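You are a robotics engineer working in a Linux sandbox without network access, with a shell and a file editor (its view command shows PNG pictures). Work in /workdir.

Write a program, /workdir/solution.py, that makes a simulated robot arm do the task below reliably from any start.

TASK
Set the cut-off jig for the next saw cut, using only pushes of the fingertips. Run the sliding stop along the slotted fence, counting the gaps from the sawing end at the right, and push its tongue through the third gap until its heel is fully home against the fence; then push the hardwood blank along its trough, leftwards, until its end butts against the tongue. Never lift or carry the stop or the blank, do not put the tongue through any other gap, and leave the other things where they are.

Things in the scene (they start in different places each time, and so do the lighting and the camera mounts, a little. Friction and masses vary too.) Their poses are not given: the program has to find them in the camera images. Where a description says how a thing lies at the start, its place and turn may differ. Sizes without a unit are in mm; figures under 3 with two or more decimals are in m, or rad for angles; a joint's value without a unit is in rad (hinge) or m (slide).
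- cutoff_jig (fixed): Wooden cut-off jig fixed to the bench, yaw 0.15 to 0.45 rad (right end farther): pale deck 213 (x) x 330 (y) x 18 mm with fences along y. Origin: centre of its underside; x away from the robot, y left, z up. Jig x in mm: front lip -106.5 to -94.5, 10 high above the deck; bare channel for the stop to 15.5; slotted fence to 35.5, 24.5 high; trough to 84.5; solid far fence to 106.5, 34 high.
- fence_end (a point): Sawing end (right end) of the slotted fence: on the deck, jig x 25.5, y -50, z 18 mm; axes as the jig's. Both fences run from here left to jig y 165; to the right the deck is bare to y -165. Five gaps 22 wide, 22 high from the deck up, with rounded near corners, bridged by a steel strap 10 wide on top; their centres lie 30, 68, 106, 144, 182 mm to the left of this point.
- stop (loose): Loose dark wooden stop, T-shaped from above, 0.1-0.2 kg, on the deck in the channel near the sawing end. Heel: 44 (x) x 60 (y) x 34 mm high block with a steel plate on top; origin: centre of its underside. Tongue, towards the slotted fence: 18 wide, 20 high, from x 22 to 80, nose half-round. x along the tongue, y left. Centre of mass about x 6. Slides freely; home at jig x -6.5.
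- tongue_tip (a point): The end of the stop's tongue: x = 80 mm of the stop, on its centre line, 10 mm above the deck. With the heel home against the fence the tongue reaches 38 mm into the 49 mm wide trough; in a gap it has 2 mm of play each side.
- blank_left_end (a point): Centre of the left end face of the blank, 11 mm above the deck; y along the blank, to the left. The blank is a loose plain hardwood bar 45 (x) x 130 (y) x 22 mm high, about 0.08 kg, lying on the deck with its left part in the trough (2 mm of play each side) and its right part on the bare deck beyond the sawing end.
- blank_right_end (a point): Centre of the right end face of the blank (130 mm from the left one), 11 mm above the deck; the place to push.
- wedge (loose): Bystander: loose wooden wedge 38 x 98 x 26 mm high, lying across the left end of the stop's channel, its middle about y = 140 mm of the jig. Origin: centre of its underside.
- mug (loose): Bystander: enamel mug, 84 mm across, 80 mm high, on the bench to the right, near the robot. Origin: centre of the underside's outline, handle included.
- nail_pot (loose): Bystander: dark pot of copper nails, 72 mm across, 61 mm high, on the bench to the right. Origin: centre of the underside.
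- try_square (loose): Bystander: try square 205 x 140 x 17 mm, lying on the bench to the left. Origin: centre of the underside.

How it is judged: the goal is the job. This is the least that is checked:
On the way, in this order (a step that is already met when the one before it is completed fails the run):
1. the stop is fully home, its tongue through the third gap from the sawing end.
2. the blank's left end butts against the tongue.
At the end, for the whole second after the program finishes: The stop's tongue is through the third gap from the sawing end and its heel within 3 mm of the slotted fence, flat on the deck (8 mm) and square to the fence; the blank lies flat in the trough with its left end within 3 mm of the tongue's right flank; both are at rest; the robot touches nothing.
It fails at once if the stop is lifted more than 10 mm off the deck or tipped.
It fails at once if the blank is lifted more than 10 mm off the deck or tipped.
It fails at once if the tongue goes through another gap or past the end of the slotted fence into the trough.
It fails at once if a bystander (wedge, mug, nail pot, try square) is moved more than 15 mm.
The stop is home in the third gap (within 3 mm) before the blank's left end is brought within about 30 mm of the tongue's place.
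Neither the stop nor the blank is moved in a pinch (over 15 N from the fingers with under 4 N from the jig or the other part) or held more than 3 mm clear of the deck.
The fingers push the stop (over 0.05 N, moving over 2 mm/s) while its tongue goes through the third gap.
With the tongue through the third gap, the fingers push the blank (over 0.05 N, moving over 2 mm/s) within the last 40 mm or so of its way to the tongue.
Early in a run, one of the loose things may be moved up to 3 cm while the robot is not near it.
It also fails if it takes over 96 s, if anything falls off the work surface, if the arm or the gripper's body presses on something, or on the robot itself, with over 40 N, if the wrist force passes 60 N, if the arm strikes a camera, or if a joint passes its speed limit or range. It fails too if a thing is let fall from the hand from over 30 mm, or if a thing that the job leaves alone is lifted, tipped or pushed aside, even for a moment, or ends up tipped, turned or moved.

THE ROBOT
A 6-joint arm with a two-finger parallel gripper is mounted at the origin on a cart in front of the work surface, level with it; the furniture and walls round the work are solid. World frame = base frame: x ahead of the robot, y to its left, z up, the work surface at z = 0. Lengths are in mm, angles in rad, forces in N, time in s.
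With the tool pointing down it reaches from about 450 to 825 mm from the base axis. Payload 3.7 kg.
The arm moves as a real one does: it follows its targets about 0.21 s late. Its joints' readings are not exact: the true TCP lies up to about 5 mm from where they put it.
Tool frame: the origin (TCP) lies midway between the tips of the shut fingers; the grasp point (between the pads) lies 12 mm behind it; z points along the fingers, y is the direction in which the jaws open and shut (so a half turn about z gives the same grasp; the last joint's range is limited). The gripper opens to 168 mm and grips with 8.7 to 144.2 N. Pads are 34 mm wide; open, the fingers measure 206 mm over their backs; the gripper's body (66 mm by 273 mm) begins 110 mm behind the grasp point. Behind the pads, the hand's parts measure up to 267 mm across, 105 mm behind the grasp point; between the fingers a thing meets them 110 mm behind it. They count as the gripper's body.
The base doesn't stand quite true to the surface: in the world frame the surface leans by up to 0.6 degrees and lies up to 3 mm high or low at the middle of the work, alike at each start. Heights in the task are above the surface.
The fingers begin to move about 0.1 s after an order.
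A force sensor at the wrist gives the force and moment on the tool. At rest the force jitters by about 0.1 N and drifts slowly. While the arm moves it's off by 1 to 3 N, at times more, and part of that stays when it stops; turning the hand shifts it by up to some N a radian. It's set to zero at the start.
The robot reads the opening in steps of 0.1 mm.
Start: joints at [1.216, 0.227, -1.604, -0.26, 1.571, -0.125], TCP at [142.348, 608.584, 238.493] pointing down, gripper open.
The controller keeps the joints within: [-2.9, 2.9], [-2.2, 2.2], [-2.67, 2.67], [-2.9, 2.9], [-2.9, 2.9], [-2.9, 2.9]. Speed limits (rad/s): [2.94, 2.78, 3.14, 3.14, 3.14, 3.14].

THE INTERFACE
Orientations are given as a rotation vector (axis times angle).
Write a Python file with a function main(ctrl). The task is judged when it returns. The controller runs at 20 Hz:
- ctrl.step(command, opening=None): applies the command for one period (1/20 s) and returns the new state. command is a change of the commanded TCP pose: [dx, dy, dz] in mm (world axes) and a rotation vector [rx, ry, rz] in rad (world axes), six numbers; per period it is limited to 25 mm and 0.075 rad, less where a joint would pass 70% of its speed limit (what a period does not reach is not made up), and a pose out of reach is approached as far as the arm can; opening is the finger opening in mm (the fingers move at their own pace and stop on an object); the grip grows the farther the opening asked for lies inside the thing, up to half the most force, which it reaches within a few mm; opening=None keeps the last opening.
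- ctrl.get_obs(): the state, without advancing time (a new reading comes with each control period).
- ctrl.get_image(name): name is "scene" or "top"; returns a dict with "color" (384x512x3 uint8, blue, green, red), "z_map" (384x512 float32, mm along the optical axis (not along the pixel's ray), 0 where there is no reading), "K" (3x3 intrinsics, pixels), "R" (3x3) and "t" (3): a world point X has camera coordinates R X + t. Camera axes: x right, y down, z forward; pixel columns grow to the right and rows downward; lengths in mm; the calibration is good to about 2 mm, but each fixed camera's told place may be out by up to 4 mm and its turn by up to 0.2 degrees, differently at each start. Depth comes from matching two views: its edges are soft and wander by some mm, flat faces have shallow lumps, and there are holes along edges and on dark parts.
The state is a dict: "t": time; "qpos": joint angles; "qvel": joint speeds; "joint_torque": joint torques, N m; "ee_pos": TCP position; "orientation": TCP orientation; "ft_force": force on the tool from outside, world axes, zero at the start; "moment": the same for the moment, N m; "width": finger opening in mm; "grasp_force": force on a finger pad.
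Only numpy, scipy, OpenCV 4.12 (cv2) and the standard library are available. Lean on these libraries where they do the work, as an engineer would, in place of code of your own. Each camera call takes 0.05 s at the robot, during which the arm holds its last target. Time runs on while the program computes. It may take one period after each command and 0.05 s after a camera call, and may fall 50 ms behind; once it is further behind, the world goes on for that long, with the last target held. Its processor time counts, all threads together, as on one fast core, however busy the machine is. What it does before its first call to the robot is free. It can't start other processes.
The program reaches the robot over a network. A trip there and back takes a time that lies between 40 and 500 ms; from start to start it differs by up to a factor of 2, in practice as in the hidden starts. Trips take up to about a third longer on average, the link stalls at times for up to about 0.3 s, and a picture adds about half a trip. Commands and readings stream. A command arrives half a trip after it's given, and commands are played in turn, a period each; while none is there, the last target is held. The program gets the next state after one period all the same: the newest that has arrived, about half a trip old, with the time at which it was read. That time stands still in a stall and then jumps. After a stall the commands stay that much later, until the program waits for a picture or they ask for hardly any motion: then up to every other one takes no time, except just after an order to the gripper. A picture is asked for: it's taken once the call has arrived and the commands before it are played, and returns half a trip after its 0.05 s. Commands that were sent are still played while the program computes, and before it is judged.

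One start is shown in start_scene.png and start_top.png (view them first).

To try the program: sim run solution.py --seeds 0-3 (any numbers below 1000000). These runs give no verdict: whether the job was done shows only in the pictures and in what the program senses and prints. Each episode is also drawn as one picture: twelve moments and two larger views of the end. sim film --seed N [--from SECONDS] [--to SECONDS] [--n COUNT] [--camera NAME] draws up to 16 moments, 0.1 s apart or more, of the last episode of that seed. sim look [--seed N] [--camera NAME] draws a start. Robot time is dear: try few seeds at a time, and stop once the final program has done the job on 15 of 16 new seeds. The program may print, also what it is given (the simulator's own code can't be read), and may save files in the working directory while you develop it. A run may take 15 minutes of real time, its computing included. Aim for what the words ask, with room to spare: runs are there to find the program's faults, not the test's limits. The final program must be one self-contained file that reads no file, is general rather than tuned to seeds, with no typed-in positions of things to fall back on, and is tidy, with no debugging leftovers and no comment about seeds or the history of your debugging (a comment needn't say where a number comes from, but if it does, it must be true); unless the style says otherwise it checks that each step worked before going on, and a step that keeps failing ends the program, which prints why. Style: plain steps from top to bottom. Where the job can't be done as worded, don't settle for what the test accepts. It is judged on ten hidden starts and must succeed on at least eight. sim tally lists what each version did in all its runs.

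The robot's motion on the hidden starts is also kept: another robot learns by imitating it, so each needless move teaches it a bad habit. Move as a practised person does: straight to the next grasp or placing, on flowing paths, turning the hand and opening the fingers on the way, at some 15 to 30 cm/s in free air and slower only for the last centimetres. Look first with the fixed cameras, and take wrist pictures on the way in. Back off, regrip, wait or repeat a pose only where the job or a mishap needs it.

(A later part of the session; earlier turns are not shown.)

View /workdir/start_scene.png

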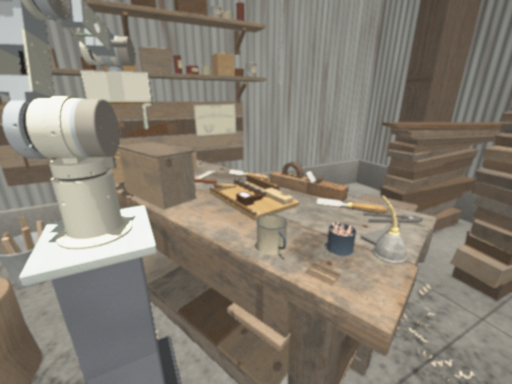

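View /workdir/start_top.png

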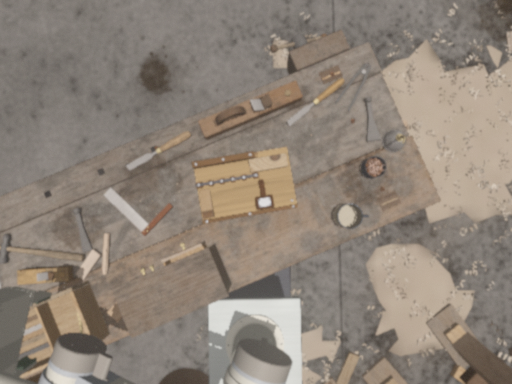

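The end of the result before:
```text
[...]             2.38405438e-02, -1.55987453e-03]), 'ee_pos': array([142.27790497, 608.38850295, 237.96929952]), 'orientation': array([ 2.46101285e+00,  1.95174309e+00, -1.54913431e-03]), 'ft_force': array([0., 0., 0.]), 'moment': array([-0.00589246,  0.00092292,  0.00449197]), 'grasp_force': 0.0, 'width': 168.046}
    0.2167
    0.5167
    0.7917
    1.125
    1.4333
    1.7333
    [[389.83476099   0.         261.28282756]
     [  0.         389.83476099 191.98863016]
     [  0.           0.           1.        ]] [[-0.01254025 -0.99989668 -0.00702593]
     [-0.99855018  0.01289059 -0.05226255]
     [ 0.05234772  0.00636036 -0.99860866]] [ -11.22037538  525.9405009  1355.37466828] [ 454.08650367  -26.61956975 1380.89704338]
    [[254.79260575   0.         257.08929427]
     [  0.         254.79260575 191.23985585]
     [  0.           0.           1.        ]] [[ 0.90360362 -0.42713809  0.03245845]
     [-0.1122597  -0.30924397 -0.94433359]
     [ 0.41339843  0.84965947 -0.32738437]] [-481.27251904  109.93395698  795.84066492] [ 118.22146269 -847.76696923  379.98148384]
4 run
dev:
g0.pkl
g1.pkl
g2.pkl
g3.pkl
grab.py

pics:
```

```bash
cd /workdir; cat > dev/view.py <<'E'
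import pickle,cv2,numpy as np
rows=[]
for i in range(4):
    d=pickle.load(open(f'dev/g{i}.pkl','rb'))
    im=d['top0']; c=im['color']; z=im['z_map']
    v,u=np.mgrid[:384,:512]
    P=np.stack([u,v,np.ones_like(u)],-1)@np.linalg.inv(im['K']).T*z[...,None]
    W=(P-im['t'])@im['R']
    h=cv2.applyColorMap(np.clip((W[...,2]+10)*255/80,0,255).astype(np.uint8),cv2.COLORMAP_TURBO); h[z==0]=0
    s=np.s_[125:245,175:335]
    rows.append(np.hstack([cv2.resize(c[s],None,fx=5,fy=5,interpolation=cv2.INTER_CUBIC),cv2.resize(h[s],None,fx=5,fy=5,interpolation=cv2.INTER_NEAREST)]))
    if i==0:
        h=cv2.applyColorMap(np.clip((W[...,2]+10)*255/300,0,255).astype(np.uint8),cv2.COLORMAP_TURBO); h[z==0]=0
        cv2.imwrite('dev/full.png',cv2.resize(np.hstack([c,h]),None,fx=1.8,fy=1.8))
        print(np.abs(d['top0']['color'].astype(int)-d['top1']['color']).mean(), np.median(np.abs(z-d['top1']['z_map'])))
cv2.imwrite('dev/a.png',np.vstack(rows[:2]));cv2.imwrite('dev/b.png',np.vstack(rows[2:]))
cv2.imwrite('dev/c.png',np.vstack([np.hstack([cv2.resize(pickle.load(open(f'dev/g{i+j}.pkl','rb'))['scene0']['color'][150:240,180:320],None,fx=6,fy=6,interpolation=cv2.INTER_CUBIC) for j in (0,1)]) for i in (0,2)]))
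E
python3 dev/view.py
```

View /workdir/dev/a.png

View /workdir/dev/b.png

View /workdir/dev/c.png

View /workdir/dev/full.png

```text
1.1345028347439237 4.710449
```

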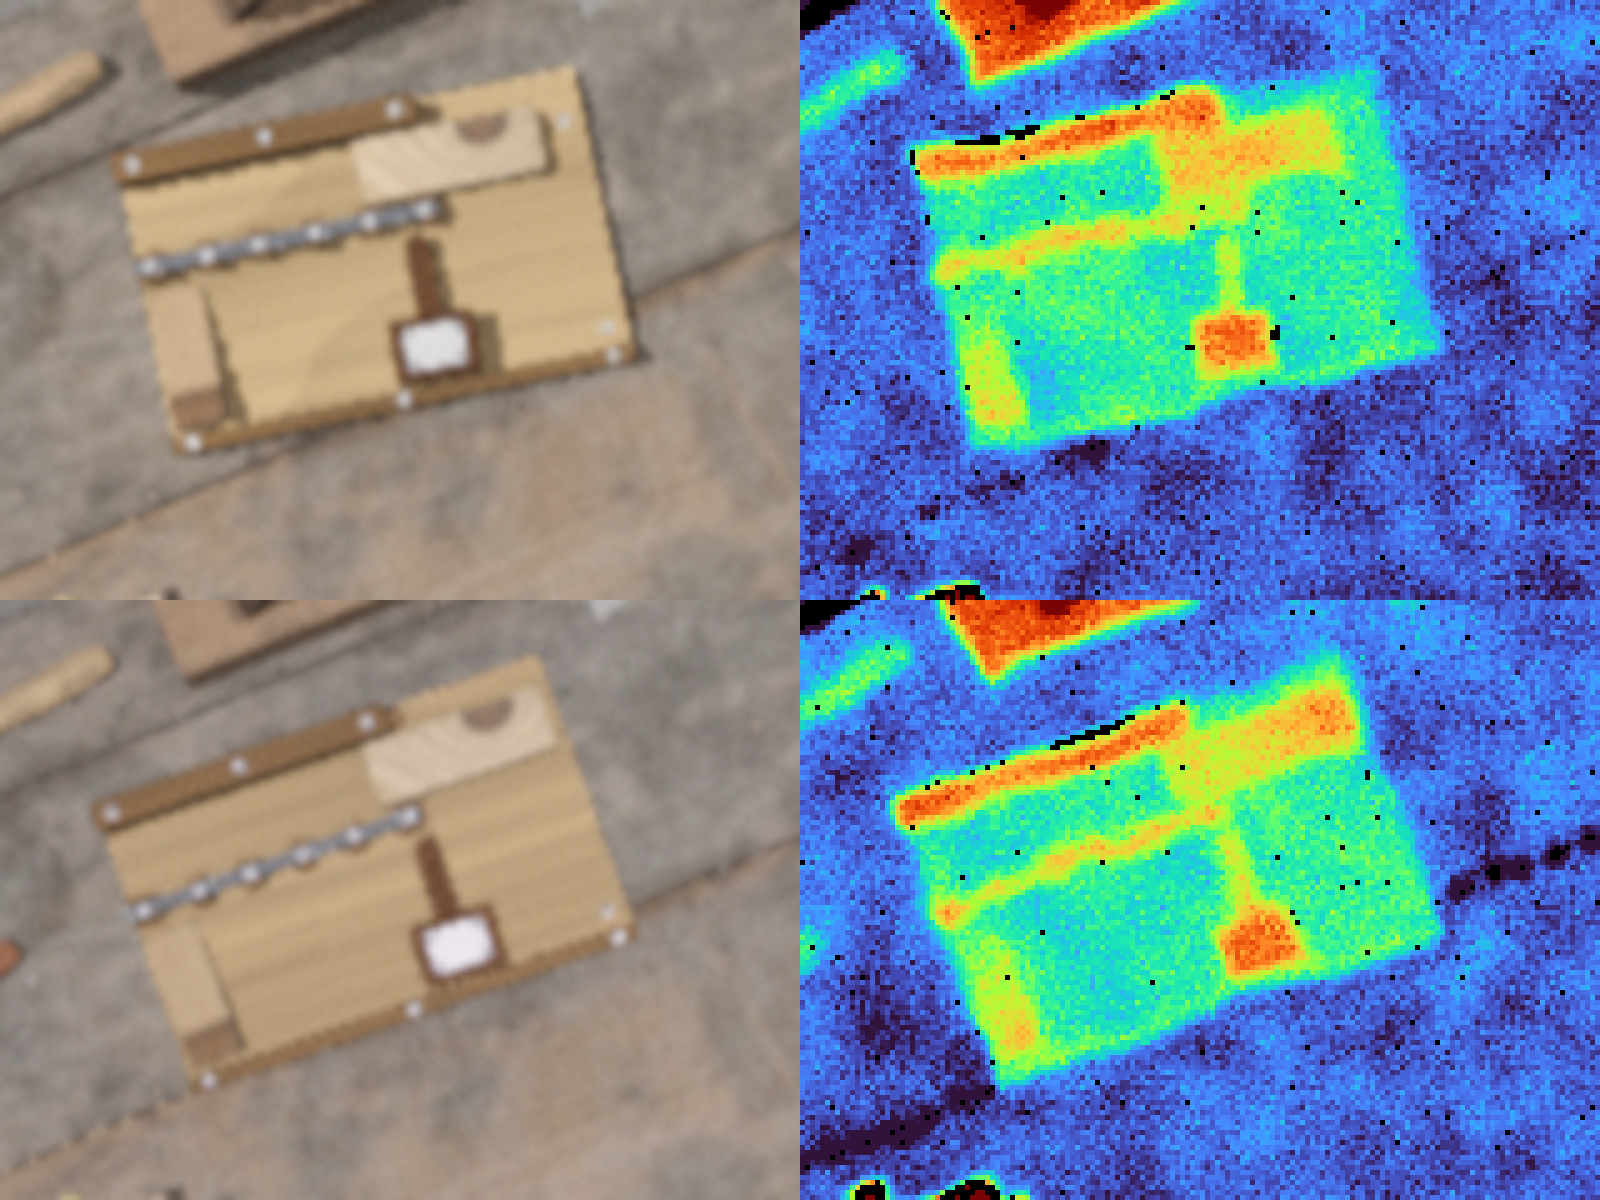

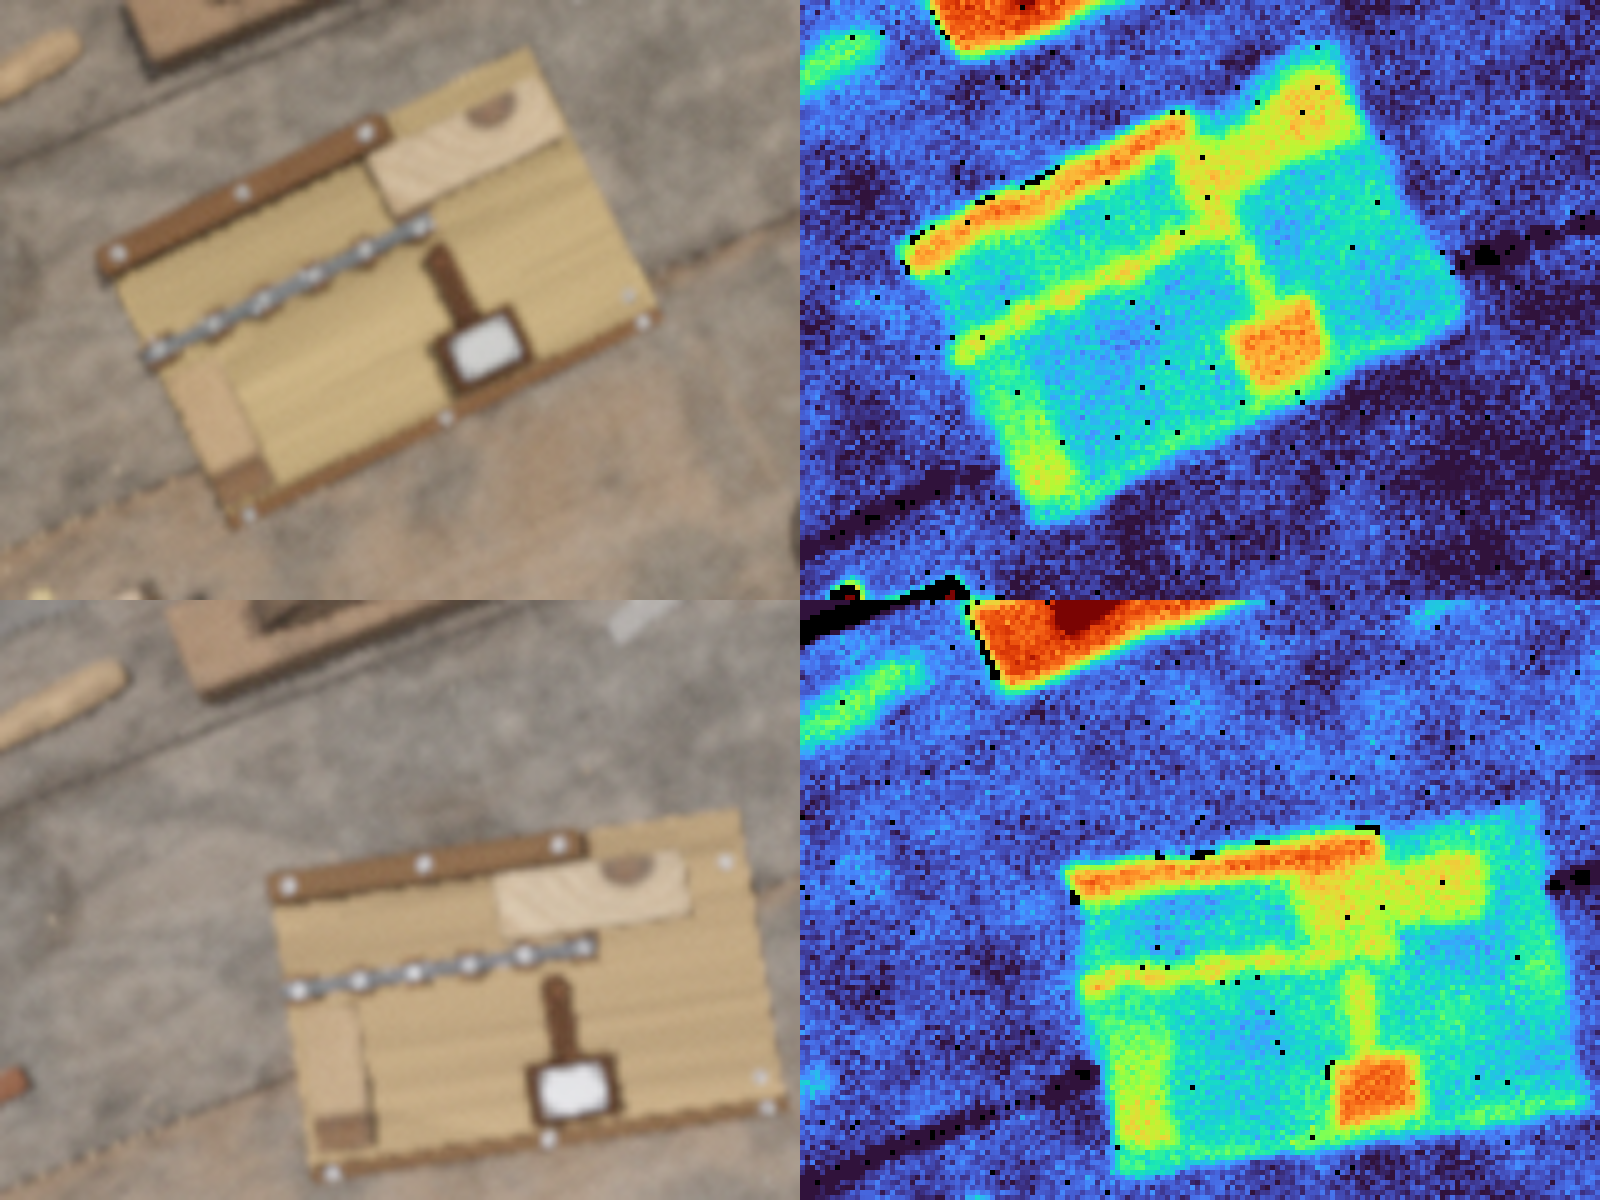

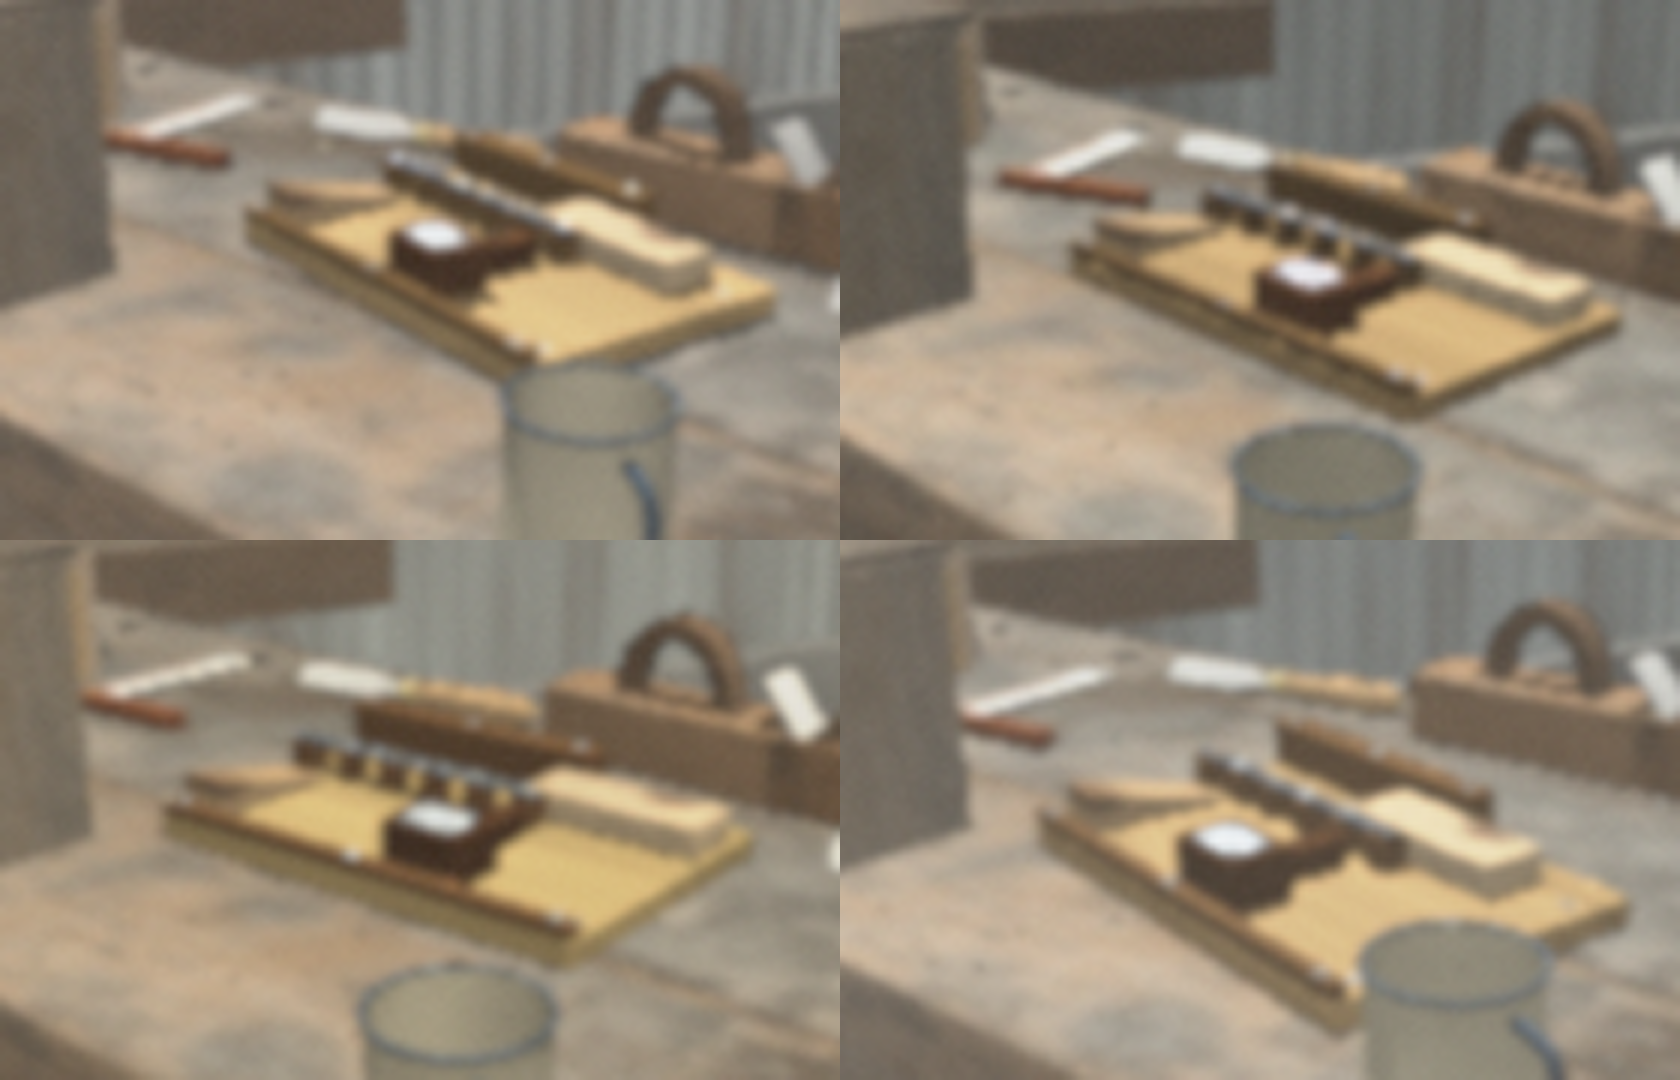

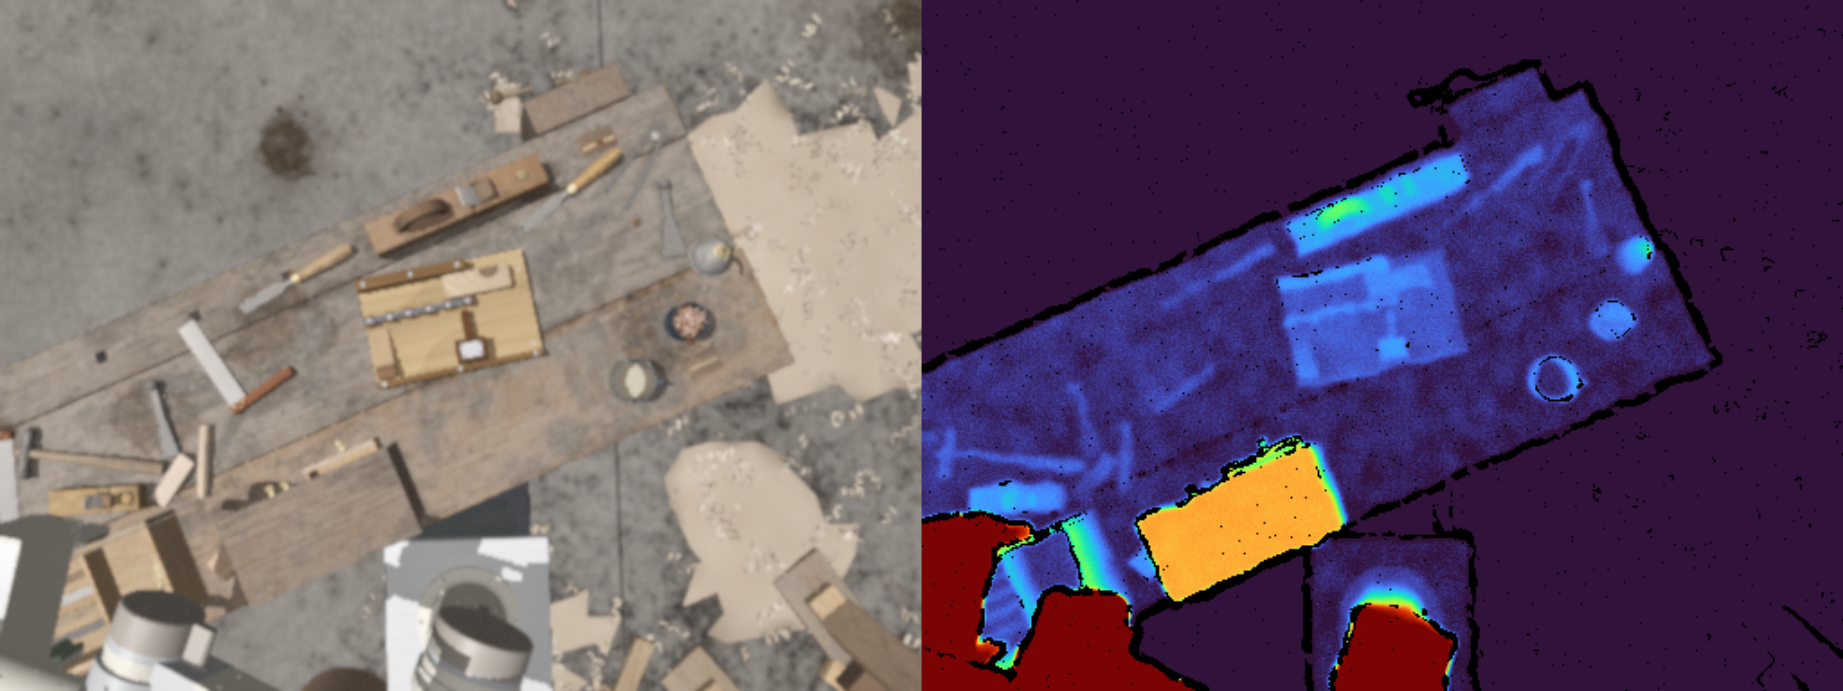

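```bash
cd /workdir; sim look --seed 5; sim look --seed 5 --camera foo; ls pics; cat > dev/v2.py <<'E'
import pickle,cv2,numpy as np
rows=[]
for i in range(4):
    d=pickle.load(open(f'dev/g{i}.pkl','rb'))
    im=d['top0']; c=im['color'].astype(np.float32)[130:245,185:335]
    B,G,R=cv2.split(c)
    deck=(R-B>60)&(G>140); m=np.median(c[deck],0); print(m)
    a=R-G*m[2]/m[1]; b=B-G*m[0]/m[1]
    f=lambda x:cv2.resize(np.clip(x,0,255).astype(np.uint8),None,fx=4,fy=4,interpolation=cv2.INTER_NEAREST)
    rows.append(np.hstack([f(128+4*a),f(100+2.5*b),f(G)]))
    z=im['z_map'];v,u=np.mgrid[:384,:512]
    W=((np.stack([u,v,np.ones_like(u)],-1)@np.linalg.inv(im['K']).T*z[...,None])-im['t'])@im['R']
    k=(abs(W[...,2])<12)&(z>0)&(abs(W[...,1])<450)
    A=np.c_[W[k][:,0]-600,W[k][:,1],np.ones(k.sum())]; print('plane',np.linalg.lstsq(A,W[k][:,2],rcond=None)[0])
    k=(abs(W[...,2]-205)<25)&(z>0)&(W[...,0]>100)&(W[...,1]>60)&(W[...,1]<480)
    print('chest',np.median(W[k][:,2]),cv2.boxPoints(cv2.minAreaRect(W[k][:,:2].astype(np.float32))).round())
cv2.imwrite('dev/a.png',np.vstack(rows))
E
python3 dev/v2.py
```

View /workdir/dev/a.png

```text
picture: /workdir/pics/look_1.png
look_1.png
[135. 175. 201.]
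plane [0.00786501 0.00303101 0.04921085]
chest 197.39225669694392 [[ 64. 453.]
 [210.  73.]
 [356. 129.]
 [209. 509.]]
[125. 160. 187.]
plane [7.05853557e-03 7.35723017e-05 9.72475086e-01]
chest 197.97210775575064 [[ 87. 354.]
 [211.  65.]
 [353. 126.]
 [230. 415.]]
[124. 166. 191.]
plane [ 0.00631586  0.00410235 -2.59034256]
chest 194.7001734140429 [[ 86. 362.]
 [207.  76.]
 [346. 135.]
 [226. 421.]]
[130. 167. 193.]
plane [ 0.00661214  0.001937   -1.19973497]
chest 196.04656359982425 [[ 57. 452.]
 [211.  72.]
 [354. 130.]
 [200. 510.]]
refused: cameras: scene, top
```

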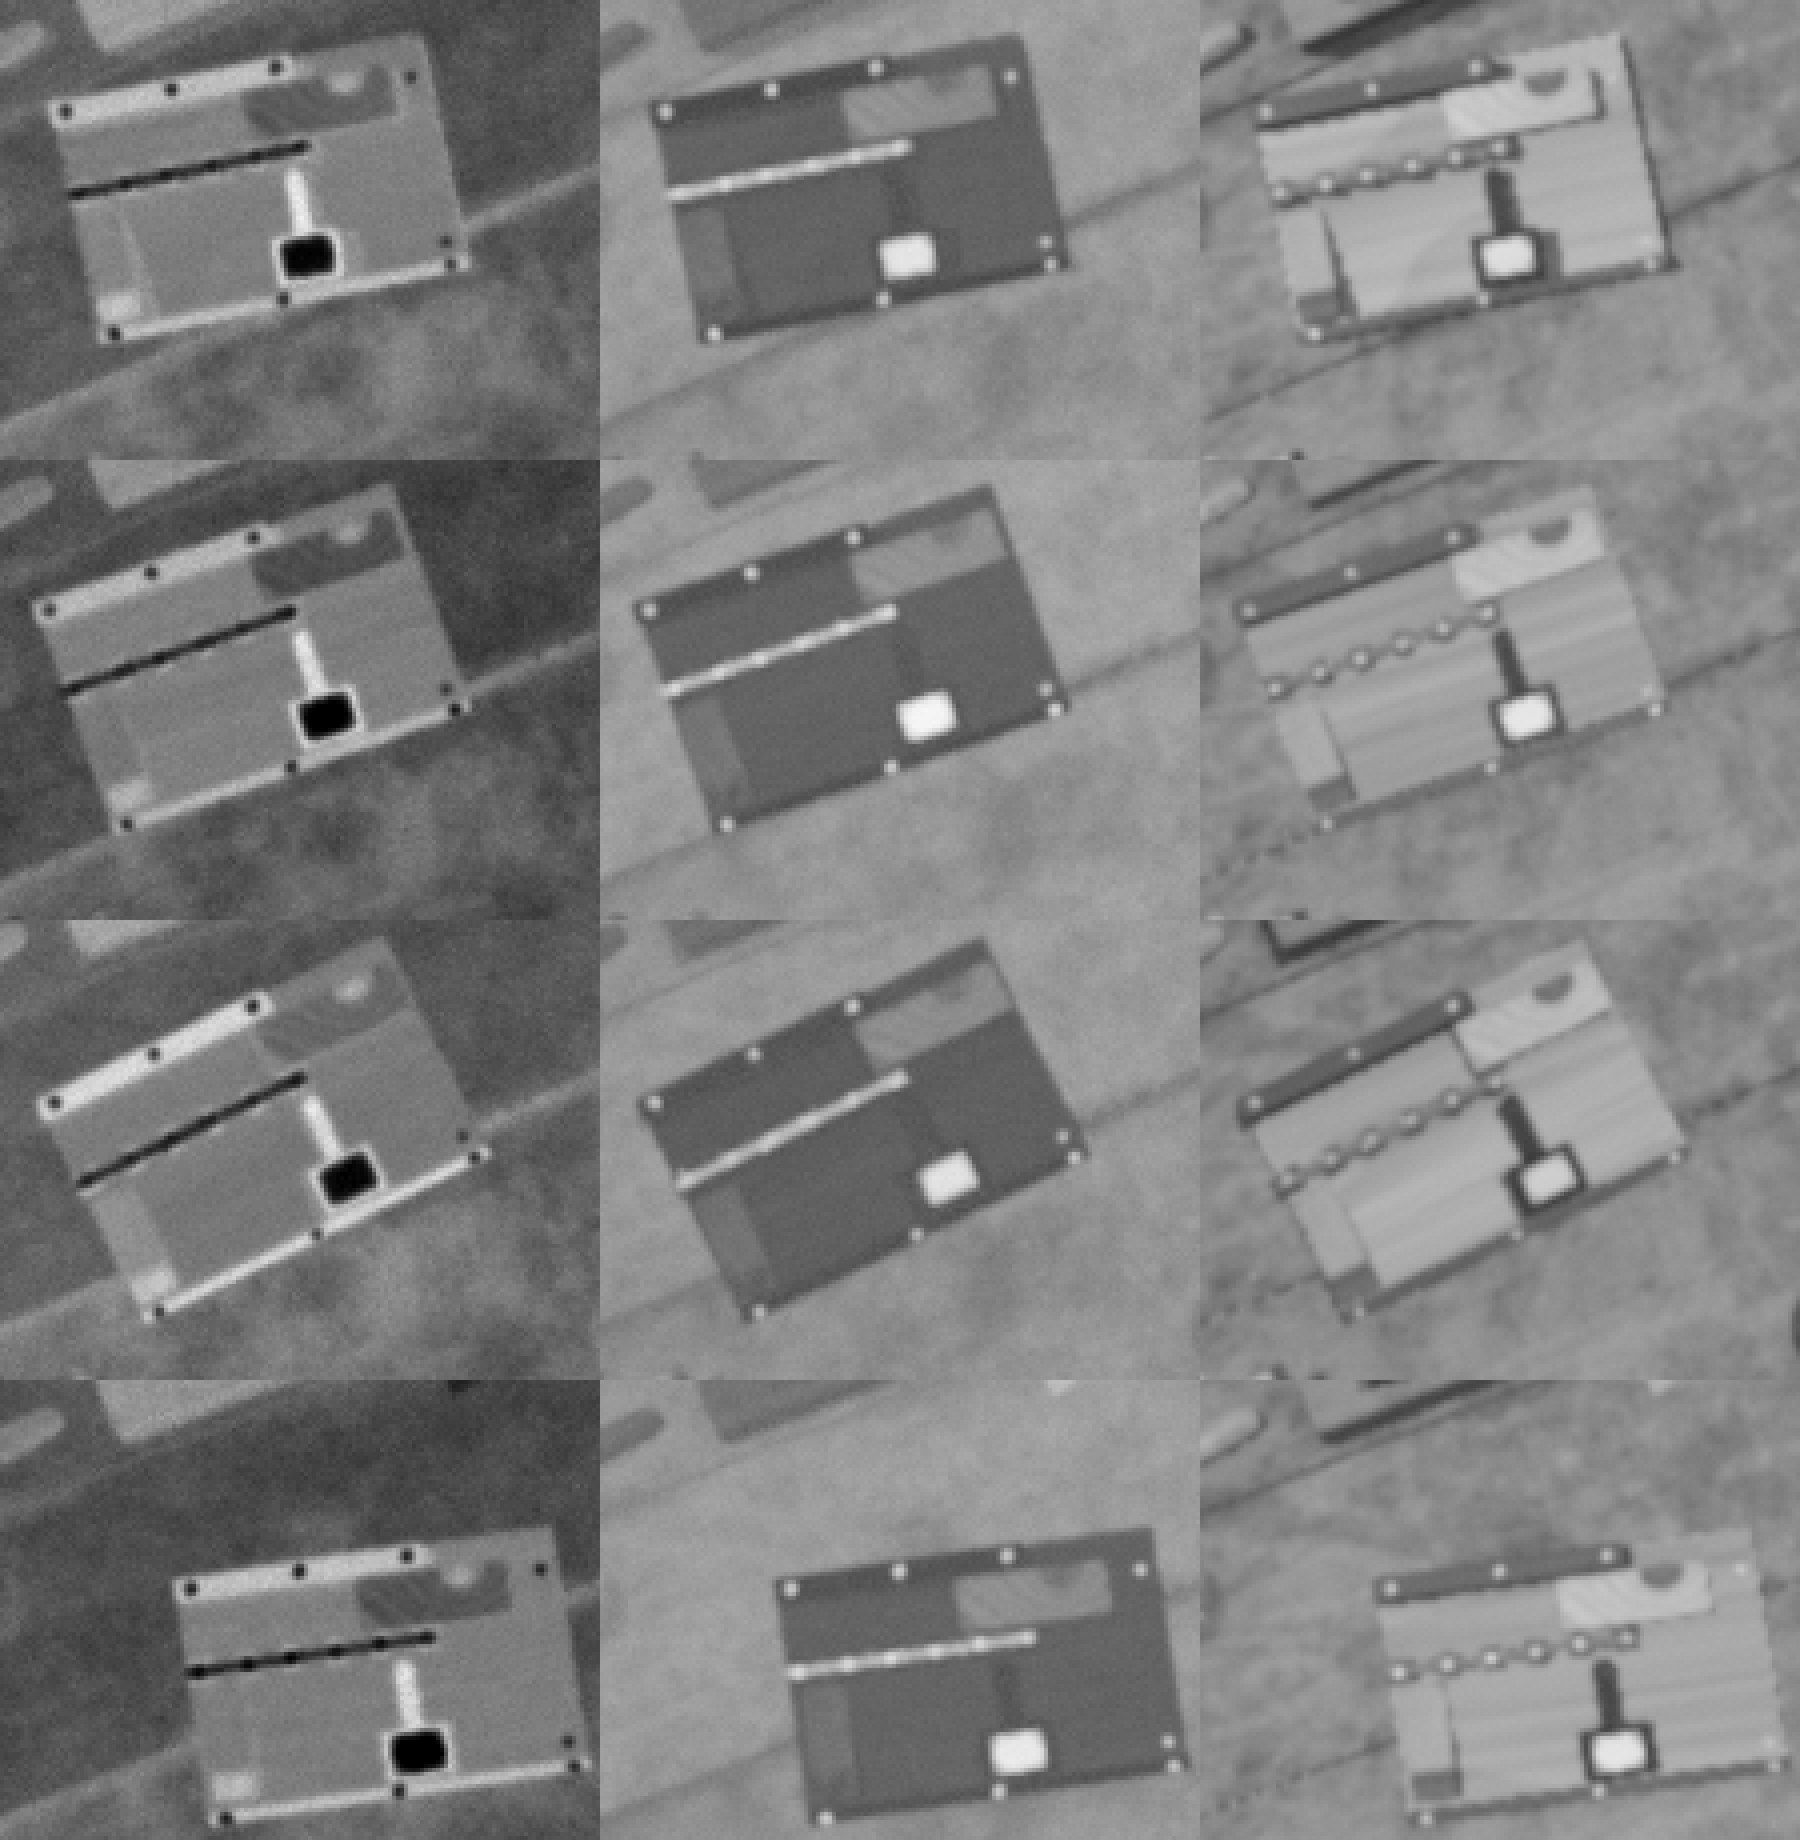

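```bash
cd /workdir; cat > dev/head.py <<'E'
"""Set the cut-off jig: push the stop home in the third gap, then the blank up to its tongue.

The top camera locates the jig, the stop and the blank by fitting their outlines to the picture.
Each push halts a little short of its goal; a picture then gives the distance still to go from
part to jig, so that the errors of the camera's and the arm's calibration drop out.
Lengths are in mm.  A pose in the plane is (x, y, yaw); heights are measured from the deck.
"""
import cv2
import numpy as np
from scipy.optimize import least_squares
from scipy.spatial.transform import Rotation
from scipy.special import ndtr

cv2.setNumThreads(1)

# The jig and its parts, in the jig's frame.
DECK_HEIGHT = 18.0
FENCE_END_Y = -50.0
GAPS_Y = FENCE_END_Y + np.array([30.0, 68.0, 106.0, 144.0, 182.0])
GAP_Y = GAPS_Y[2]
HOME_X = -6.5
TROUGH_X = 60.0
HEEL_HALF_X, HEEL_HALF_Y = 22.0, 30.0
TONGUE_HALF_Y, TONGUE_TIP_X = 9.0, 80.0
BLANK_HALF_Y = 65.0

E
cat > dev/vision.py <<'E'

class Failure(Exception):
    """A step of the job did not work."""


# ---------------------------------------------------------------- seeing

def turn(yaw):
    return np.array([[np.cos(yaw), -np.sin(yaw)], [np.sin(yaw), np.cos(yaw)]])


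def point_on(pose, x, y):
    """Where the point (x, y) of a thing lies, given the thing's pose."""
    return pose[:2] + turn(pose[2]) @ (x, y)


# A face is (material, x0, x1, y0, y1, height): a level rectangle in its owner's frame.
POSTS_Y = list(zip([FENCE_END_Y, *(GAPS_Y + 11)], [*(GAPS_Y - 11), 165]))
JIG_FACES = (
    [("deck", -106.5, 106.5, -165, 165, 0), ("lip", -106.5, -94.5, -165, 165, 10),
     ("fence side", 84.5, 106.5, FENCE_END_Y, 165, 0), ("fence", 84.5, 106.5, FENCE_END_Y, 165, 34),
     ("strap", 20.5, 30.5, FENCE_END_Y, 165, 24.5)]
    + [("post", 15.5, 35.5, a, b, 22) for a, b in POSTS_Y]
    + [("screw", 22, 29, (a + b) / 2 - 3.5, (a + b) / 2 + 3.5, 26) for a, b in POSTS_Y])
STOP_FACES = [("tongue", 22, 78, -9, 9, 20), ("heel side", -22, 22, -30, 30, 0),
              ("heel", -22, 22, -30, 30, 34), ("plate", -16, 16, -22, 22, 35)]
BLANK_FACES = [("blank side", -22.5, 22.5, -65, 65, 0), ("blank", -22.5, 22.5, -65, 65, 22)]
ORIGIN = np.zeros(3)


class Picture:
    """One picture from the top camera."""

    BLUR = 3.0    # width of an edge in the picture, mm

    def __init__(self, image):
        self.image = image
        self.colour = image["color"].astype(np.float32)
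        self.eye = -image["R"].T @ image["t"]
        rows, cols = np.indices(image["z_map"].shape, dtype=np.float32)
        to_world = (np.linalg.inv(image["K"]).T @ image["R"]).astype(np.float32)
        self.rays = np.dstack([cols, rows, np.ones_like(rows)]) @ to_world
        self.has_depth = image["z_map"] > 0
        self.heights = self.eye[2] + self.rays[..., 2] * image["z_map"]

    def on_level(self, z, pixels):
        """World x, y at which the pixels' rays meet the level z."""
        rays = self.rays[pixels]
        return self.eye[:2] + rays[..., :2] * ((z - self.eye[2]) / rays[..., 2:])

    def pixels_of(self, points):
        """Column and row of world points."""
        seen = (points @ self.image["R"].T + self.image["t"]) @ self.image["K"].T
        return (seen[..., :2] / seen[..., 2:]).astype(np.float32)


class Jig:
    """The jig's place in the world, and the search for the parts that lie on it."""

    def __init__(self, picture):
        self.pose = self.rough_pose(picture)
        self.z = DECK_HEIGHT

        # The deck's height, from the bench around it and the bare deck itself.
        around = self.window(picture, ORIGIN, -230, 130, -330, 330) & picture.has_depth
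        deck = self.window(picture, ORIGIN, -85, 5, -155, 105) & picture.has_depth
        heights = np.r_[picture.heights[around & (abs(picture.heights) < 12)] + DECK_HEIGHT,
                        picture.heights[deck & (abs(picture.heights - DECK_HEIGHT) < 12)]]
        self.z = float(np.median(heights))
        self.deck_colour = np.median(picture.colour[deck], axis=0)

        pixels = self.window(picture, ORIGIN, -118, 118, -177, 177)
        pixels &= ~self.window(picture, ORIGIN, -90, 12, -150, 172)
        pixels &= ~self.window(picture, ORIGIN, 40, 80, -177, 150)
        shift, quality = self.fit(picture, pixels, JIG_FACES, [], [ORIGIN])
        if quality < 0.7:
            raise Failure("the jig was not found in the top picture")
        self.pose = np.r_[point_on(self.pose, *shift[:2]), self.pose[2] + shift[2]]

    @staticmethod
    def rough_pose(picture):
        """Slide the deck's outline over a map of what is low and yellow."""
        cell = 4.0
        x, y = np.meshgrid(np.arange(300, 950, cell), np.arange(-450, 450, cell), indexing="ij")
        blue, green, _ = cv2.split(picture.colour)
        heights = cv2.medianBlur(picture.heights.astype(np.float32), 5)
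        likeness = 0.5 * (blue < 0.84 * green) + 0.5 * ((heights > 9) & (heights < 60))
        pixels = picture.pixels_of(np.dstack([x, y, np.full_like(x, DECK_HEIGHT)]))
        chart = cv2.remap(likeness.astype(np.float32), pixels, None, cv2.INTER_LINEAR) - 0.5
        half = 52
        offsets = (np.indices((2 * half + 1,) * 2).transpose(1, 2, 0) - half) * cell
        best = []
        for yaw in np.arange(0.05, 0.56, 0.04):
            outline = (abs(offsets @ turn(yaw)) < (106.5, 165)).all(axis=-1).astype(np.float32)
            _, score, _, (j, i) = cv2.minMaxLoc(cv2.matchTemplate(chart, outline, cv2.TM_CCORR))
            best.append((score, x[i + half, j + half], y[i + half, j + half], yaw))
        return np.array(max(best)[1:])

    def world(self, x, y, height):
        return np.r_[point_on(self.pose, x, y), self.z + height]

    def local(self, point):
        return np.r_[(point[:2] - self.pose[:2]) @ turn(self.pose[2]), point[2] - self.z]

    def on_level(self, picture, height, pixels):
        return (picture.on_level(self.z + height, pixels) - self.pose[:2]) @ turn(self.pose[2])

    def window(self, picture, pose, x0, x1, y0, y1):
        """Mask of a rectangle in a part's frame, less whatever the arm hides of it."""
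        corners = [self.world(*point_on(pose, x, y), 20) for x, y in ((x0, y0), (x1, y0), (x1, y1), (x0, y1))]
        mask = np.zeros(picture.heights.shape, np.uint8)
        cv2.fillConvexPoly(mask, picture.pixels_of(np.array(corners)).round().astype(np.int32), 1)
        high = (picture.heights > self.z + 55).astype(np.uint8)    # holes in the depth count as high
        arm = cv2.dilate(cv2.morphologyEx(high, cv2.MORPH_OPEN, np.ones((4, 4))), np.ones((5, 5)))
        return (mask > 0) & (arm == 0)

    def hue(self, colour):
        """Blue and red beyond the deck's own mix: both are zero on the deck, lit or shaded."""
        return (colour - colour[..., 1:2] * self.deck_colour / self.deck_colour[1])[..., ::2]

    def fit(self, picture, pixels, faces, others, guesses):
        """Pose at which the faces, drawn among the fixed `others` [(faces, pose)], best match the
        pixels, and the share of the pixels' variation in hue that is explained thereby."""
        seen = self.hue(picture.colour[pixels])
        layers = [(face, None) for face in faces] + [(face, at) for group, at in others for face in group]
        layers.sort(key=lambda layer: -layer[0][5])
        levels = {h: self.on_level(picture, h, pixels) for h in {face[5] for face, _ in layers}}
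        materials = sorted({face[0] for face, _ in layers})

        def cover(face, pose):
            _, x0, x1, y0, y1, height = face
            x, y = ((levels[height] - pose[:2]) @ turn(pose[2])).T
            edge = lambda distance: ndtr(distance / picture.BLUR)
            return (edge(x - x0) - edge(x - x1)) * (edge(y - y0) - edge(y - y1))

        fixed = [None if at is None else cover(face, at) for face, at in layers]

        def misfit(pose):
            shares = np.zeros((len(materials) + 1, len(seen)))
            shares[-1] = 1
            for (face, _), known in zip(layers, fixed):
                part = shares[-1] * (cover(face, pose) if known is None else known)
                shares[materials.index(face[0])] += part
                shares[-1] -= part
            hues = np.linalg.solve(shares @ shares.T + 0.05 * np.eye(len(shares)), shares @ seen)
            return (shares.T @ hues - seen).ravel()

        start = min(guesses, key=lambda pose: np.abs(misfit(pose)).sum())
        step = np.array([1, 1, 0.01])
        result = least_squares(lambda p: misfit(start + p * step), np.zeros(3), loss="soft_l1", f_scale=4,
                               ftol=1e-3, max_nfev=14)
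        return start + result.x * step, 1 - np.mean(result.fun ** 2) / np.mean(np.var(seen, axis=0))

    def find_stop(self, picture):
        """Pose of the stop, starting from its steel plate: the largest bluish patch in the channel."""
        channel = self.window(picture, ORIGIN, -90, 5, -150, 120)
        steel = cv2.blur(self.hue(picture.colour)[..., 0] * channel, (9, 9))
        x, y = self.on_level(picture, 35, np.unravel_index(steel.argmax(), steel.shape))
        pixels = self.window(picture, np.array([x, y, 0]), -30, 90, -42, 42)
        guesses = [np.array([x, y, yaw]) for yaw in np.arange(-0.4, 0.41, 0.1)]
        pose, quality = self.fit(picture, pixels, STOP_FACES, [(JIG_FACES, ORIGIN)], guesses)
        print('  stop', pose.round(3), round(quality, 3), pixels.sum())
        if quality < 0.7:
            raise Failure("the stop was not found in the top picture")
        return pose

    def find_blank(self, picture, stop):
        """Pose of the blank's centre."""
        pixels = self.window(picture, ORIGIN, 30, 90, -162, 70)
        guesses = [np.array([TROUGH_X, y, 0]) for y in np.arange(-130, 0, 8)]
        pose, quality = self.fit(picture, pixels, BLANK_FACES, [(JIG_FACES, ORIGIN), (STOP_FACES, stop)], guesses)
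        print('  blank', pose.round(3), round(quality, 3), pixels.sum())
        if quality < 0.5:
            raise Failure("the blank was not found in the top picture")
        return pose

E
cat > dev/tv.py <<'E'
import pickle,time,sys
exec(open('dev/head.py').read()+open('dev/vision.py').read())
def rect(j,im,stop=None,blank=None,s=2.0):
    p=Picture(im)
    x,y=np.meshgrid(np.arange(130,-150,-1/s),np.arange(190,-220,-1/s),indexing='ij')
    W=np.dstack([np.dstack([x,y])@turn(j.pose[2]).T+j.pose[:2],np.full_like(x,j.z+24)])
    o=cv2.remap(im['color'],p.pixels_of(W),None,cv2.INTER_CUBIC)
    for F,at,col in ((JIG_FACES,ORIGIN,(0,255,0)),(STOP_FACES,stop,(255,0,0)),(BLANK_FACES,blank,(0,0,255))):
        if at is None: continue
        for m,x0,x1,y0,y1,h in F:
            if 'side' in m or m=='screw': continue
            q=np.array([j.world(*point_on(at,a,b),h) for a,b in ((x0,y0),(x1,y0),(x1,y1),(x0,y1))])
            q=p.eye+(q-p.eye)*((j.z+24-p.eye[2])/(q[:,2:]-p.eye[2]))
            l=np.array([j.local(a) for a in q])
            cv2.polylines(o,[(np.c_[190-l[:,1],130-l[:,0]]*s*16).astype(np.int32)],True,col,1,cv2.LINE_AA,4)
    return o
if __name__=='__main__':
  out=[]
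  for i in range(4):
    d=pickle.load(open(f'dev/g{i}.pkl','rb'))
    for k in range(3):
        t=time.process_time();p=Picture(d['top%d'%k]);t0=time.process_time(); j=Jig(p); t1=time.process_time(); print(i,j.pose.round(3),round(j.z,1))
        s=j.find_stop(p);t2=time.process_time();b=j.find_blank(p,s); 
    print(t0-t,t1-t0,t2-t1,time.process_time()-t2)
    out.append(rect(j,d['top2'],s,b))
  cv2.imwrite('dev/a.png',np.vstack([np.hstack(out[:2]),np.hstack(out[2:])]))
E
OMP_NUM_THREADS=1 python3 dev/tv.py
```

View /workdir/dev/a.png

```text
0 [5.840e+02 1.908e+01 1.790e-01] 17.5
  stop [-6.9403e+01 -2.7072e+01 -4.2000e-02] 0.958 880
  blank [ 5.9384e+01 -6.3546e+01 -2.8000e-02] 0.842 1246
0 [5.84033e+02 1.90750e+01 1.79000e-01] 17.1
  stop [-6.9440e+01 -2.7066e+01 -4.1000e-02] 0.958 880
  blank [ 5.9396e+01 -6.3498e+01 -2.7000e-02] 0.839 1246
0 [5.84007e+02 1.91280e+01 1.79000e-01] 17.3
  stop [-6.9431e+01 -2.7111e+01 -4.3000e-02] 0.959 880
  blank [ 5.9399e+01 -6.3638e+01 -2.8000e-02] 0.841 1246
0.00099958 0.08672183700000002 0.01313207999999999 0.012295979999999984
1 [5.70768e+02 2.83430e+01 3.31000e-01] 18.1
  stop [-7.0601e+01 -4.2676e+01 -2.9000e-02] 0.957 898
  blank [ 5.9284e+01 -9.0356e+01 -2.4000e-02] 0.901 1222
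1 [5.70803e+02 2.83330e+01 3.31000e-01] 17.9
  stop [-7.0572e+01 -4.2646e+01 -3.0000e-02] 0.956 898
  blank [ 5.9257e+01 -9.0284e+01 -2.5000e-02] 0.901 1222
1 [5.70781e+02 2.83200e+01 3.31000e-01] 18.0
  stop [-7.0577e+01 -4.2666e+01 -2.9000e-02] 0.957 898
  blank [ 5.9367e+01 -9.0252e+01 -2.4000e-02] 0.904 1222
0.0006604900000000136 0.06878556299999994 0.013460080999999957 0.011184477999999998
2 [5.49312e+02 9.44300e+00 4.37000e-01] 13.7
  stop [-7.0186e+01 -4.4308e+01  1.0000e-03] 0.973 951
  blank [ 5.9429e+01 -9.5426e+01 -2.3000e-02] 0.911 1265
2 [5.49368e+02 9.37600e+00 4.37000e-01] 13.6
  stop [-7.0205e+01 -4.4195e+01  2.0000e-03] 0.974 951
  blank [ 5.9499e+01 -9.5271e+01 -2.3000e-02] 0.907 1265
2 [5.49348e+02 9.37400e+00 4.37000e-01] 13.6
  stop [-7.0199e+01 -4.4238e+01  3.0000e-03] 0.973 951
  blank [ 5.9445e+01 -9.5253e+01 -2.5000e-02] 0.905 1265
0.0007622600000001256 0.07403928699999995 0.014576672000000013 0.012797128999999963
3 [ 5.06044e+02 -7.08950e+01  1.53000e-01] 14.9
  stop [-6.9237e+01 -1.9010e+01  9.0000e-03] 0.946 942
  blank [ 5.9658e+01 -5.2676e+01 -3.3000e-02] 0.82 1291
3 [ 5.0607e+02 -7.0911e+01  1.5400e-01] 14.9
  stop [-6.9261e+01 -1.9021e+01  8.0000e-03] 0.947 942
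  blank [ 5.9666e+01 -5.2756e+01 -3.1000e-02] 0.822 1291
3 [ 5.0604e+02 -7.0914e+01  1.5400e-01] 15.0
  stop [-6.9220e+01 -1.8999e+01  9.0000e-03] 0.947 942
  blank [ 5.9679e+01 -5.2746e+01 -3.2000e-02] 0.818 1291
0.0008618199999999021 0.0713475349999999 0.01271365000000002 0.013046349999999984
```

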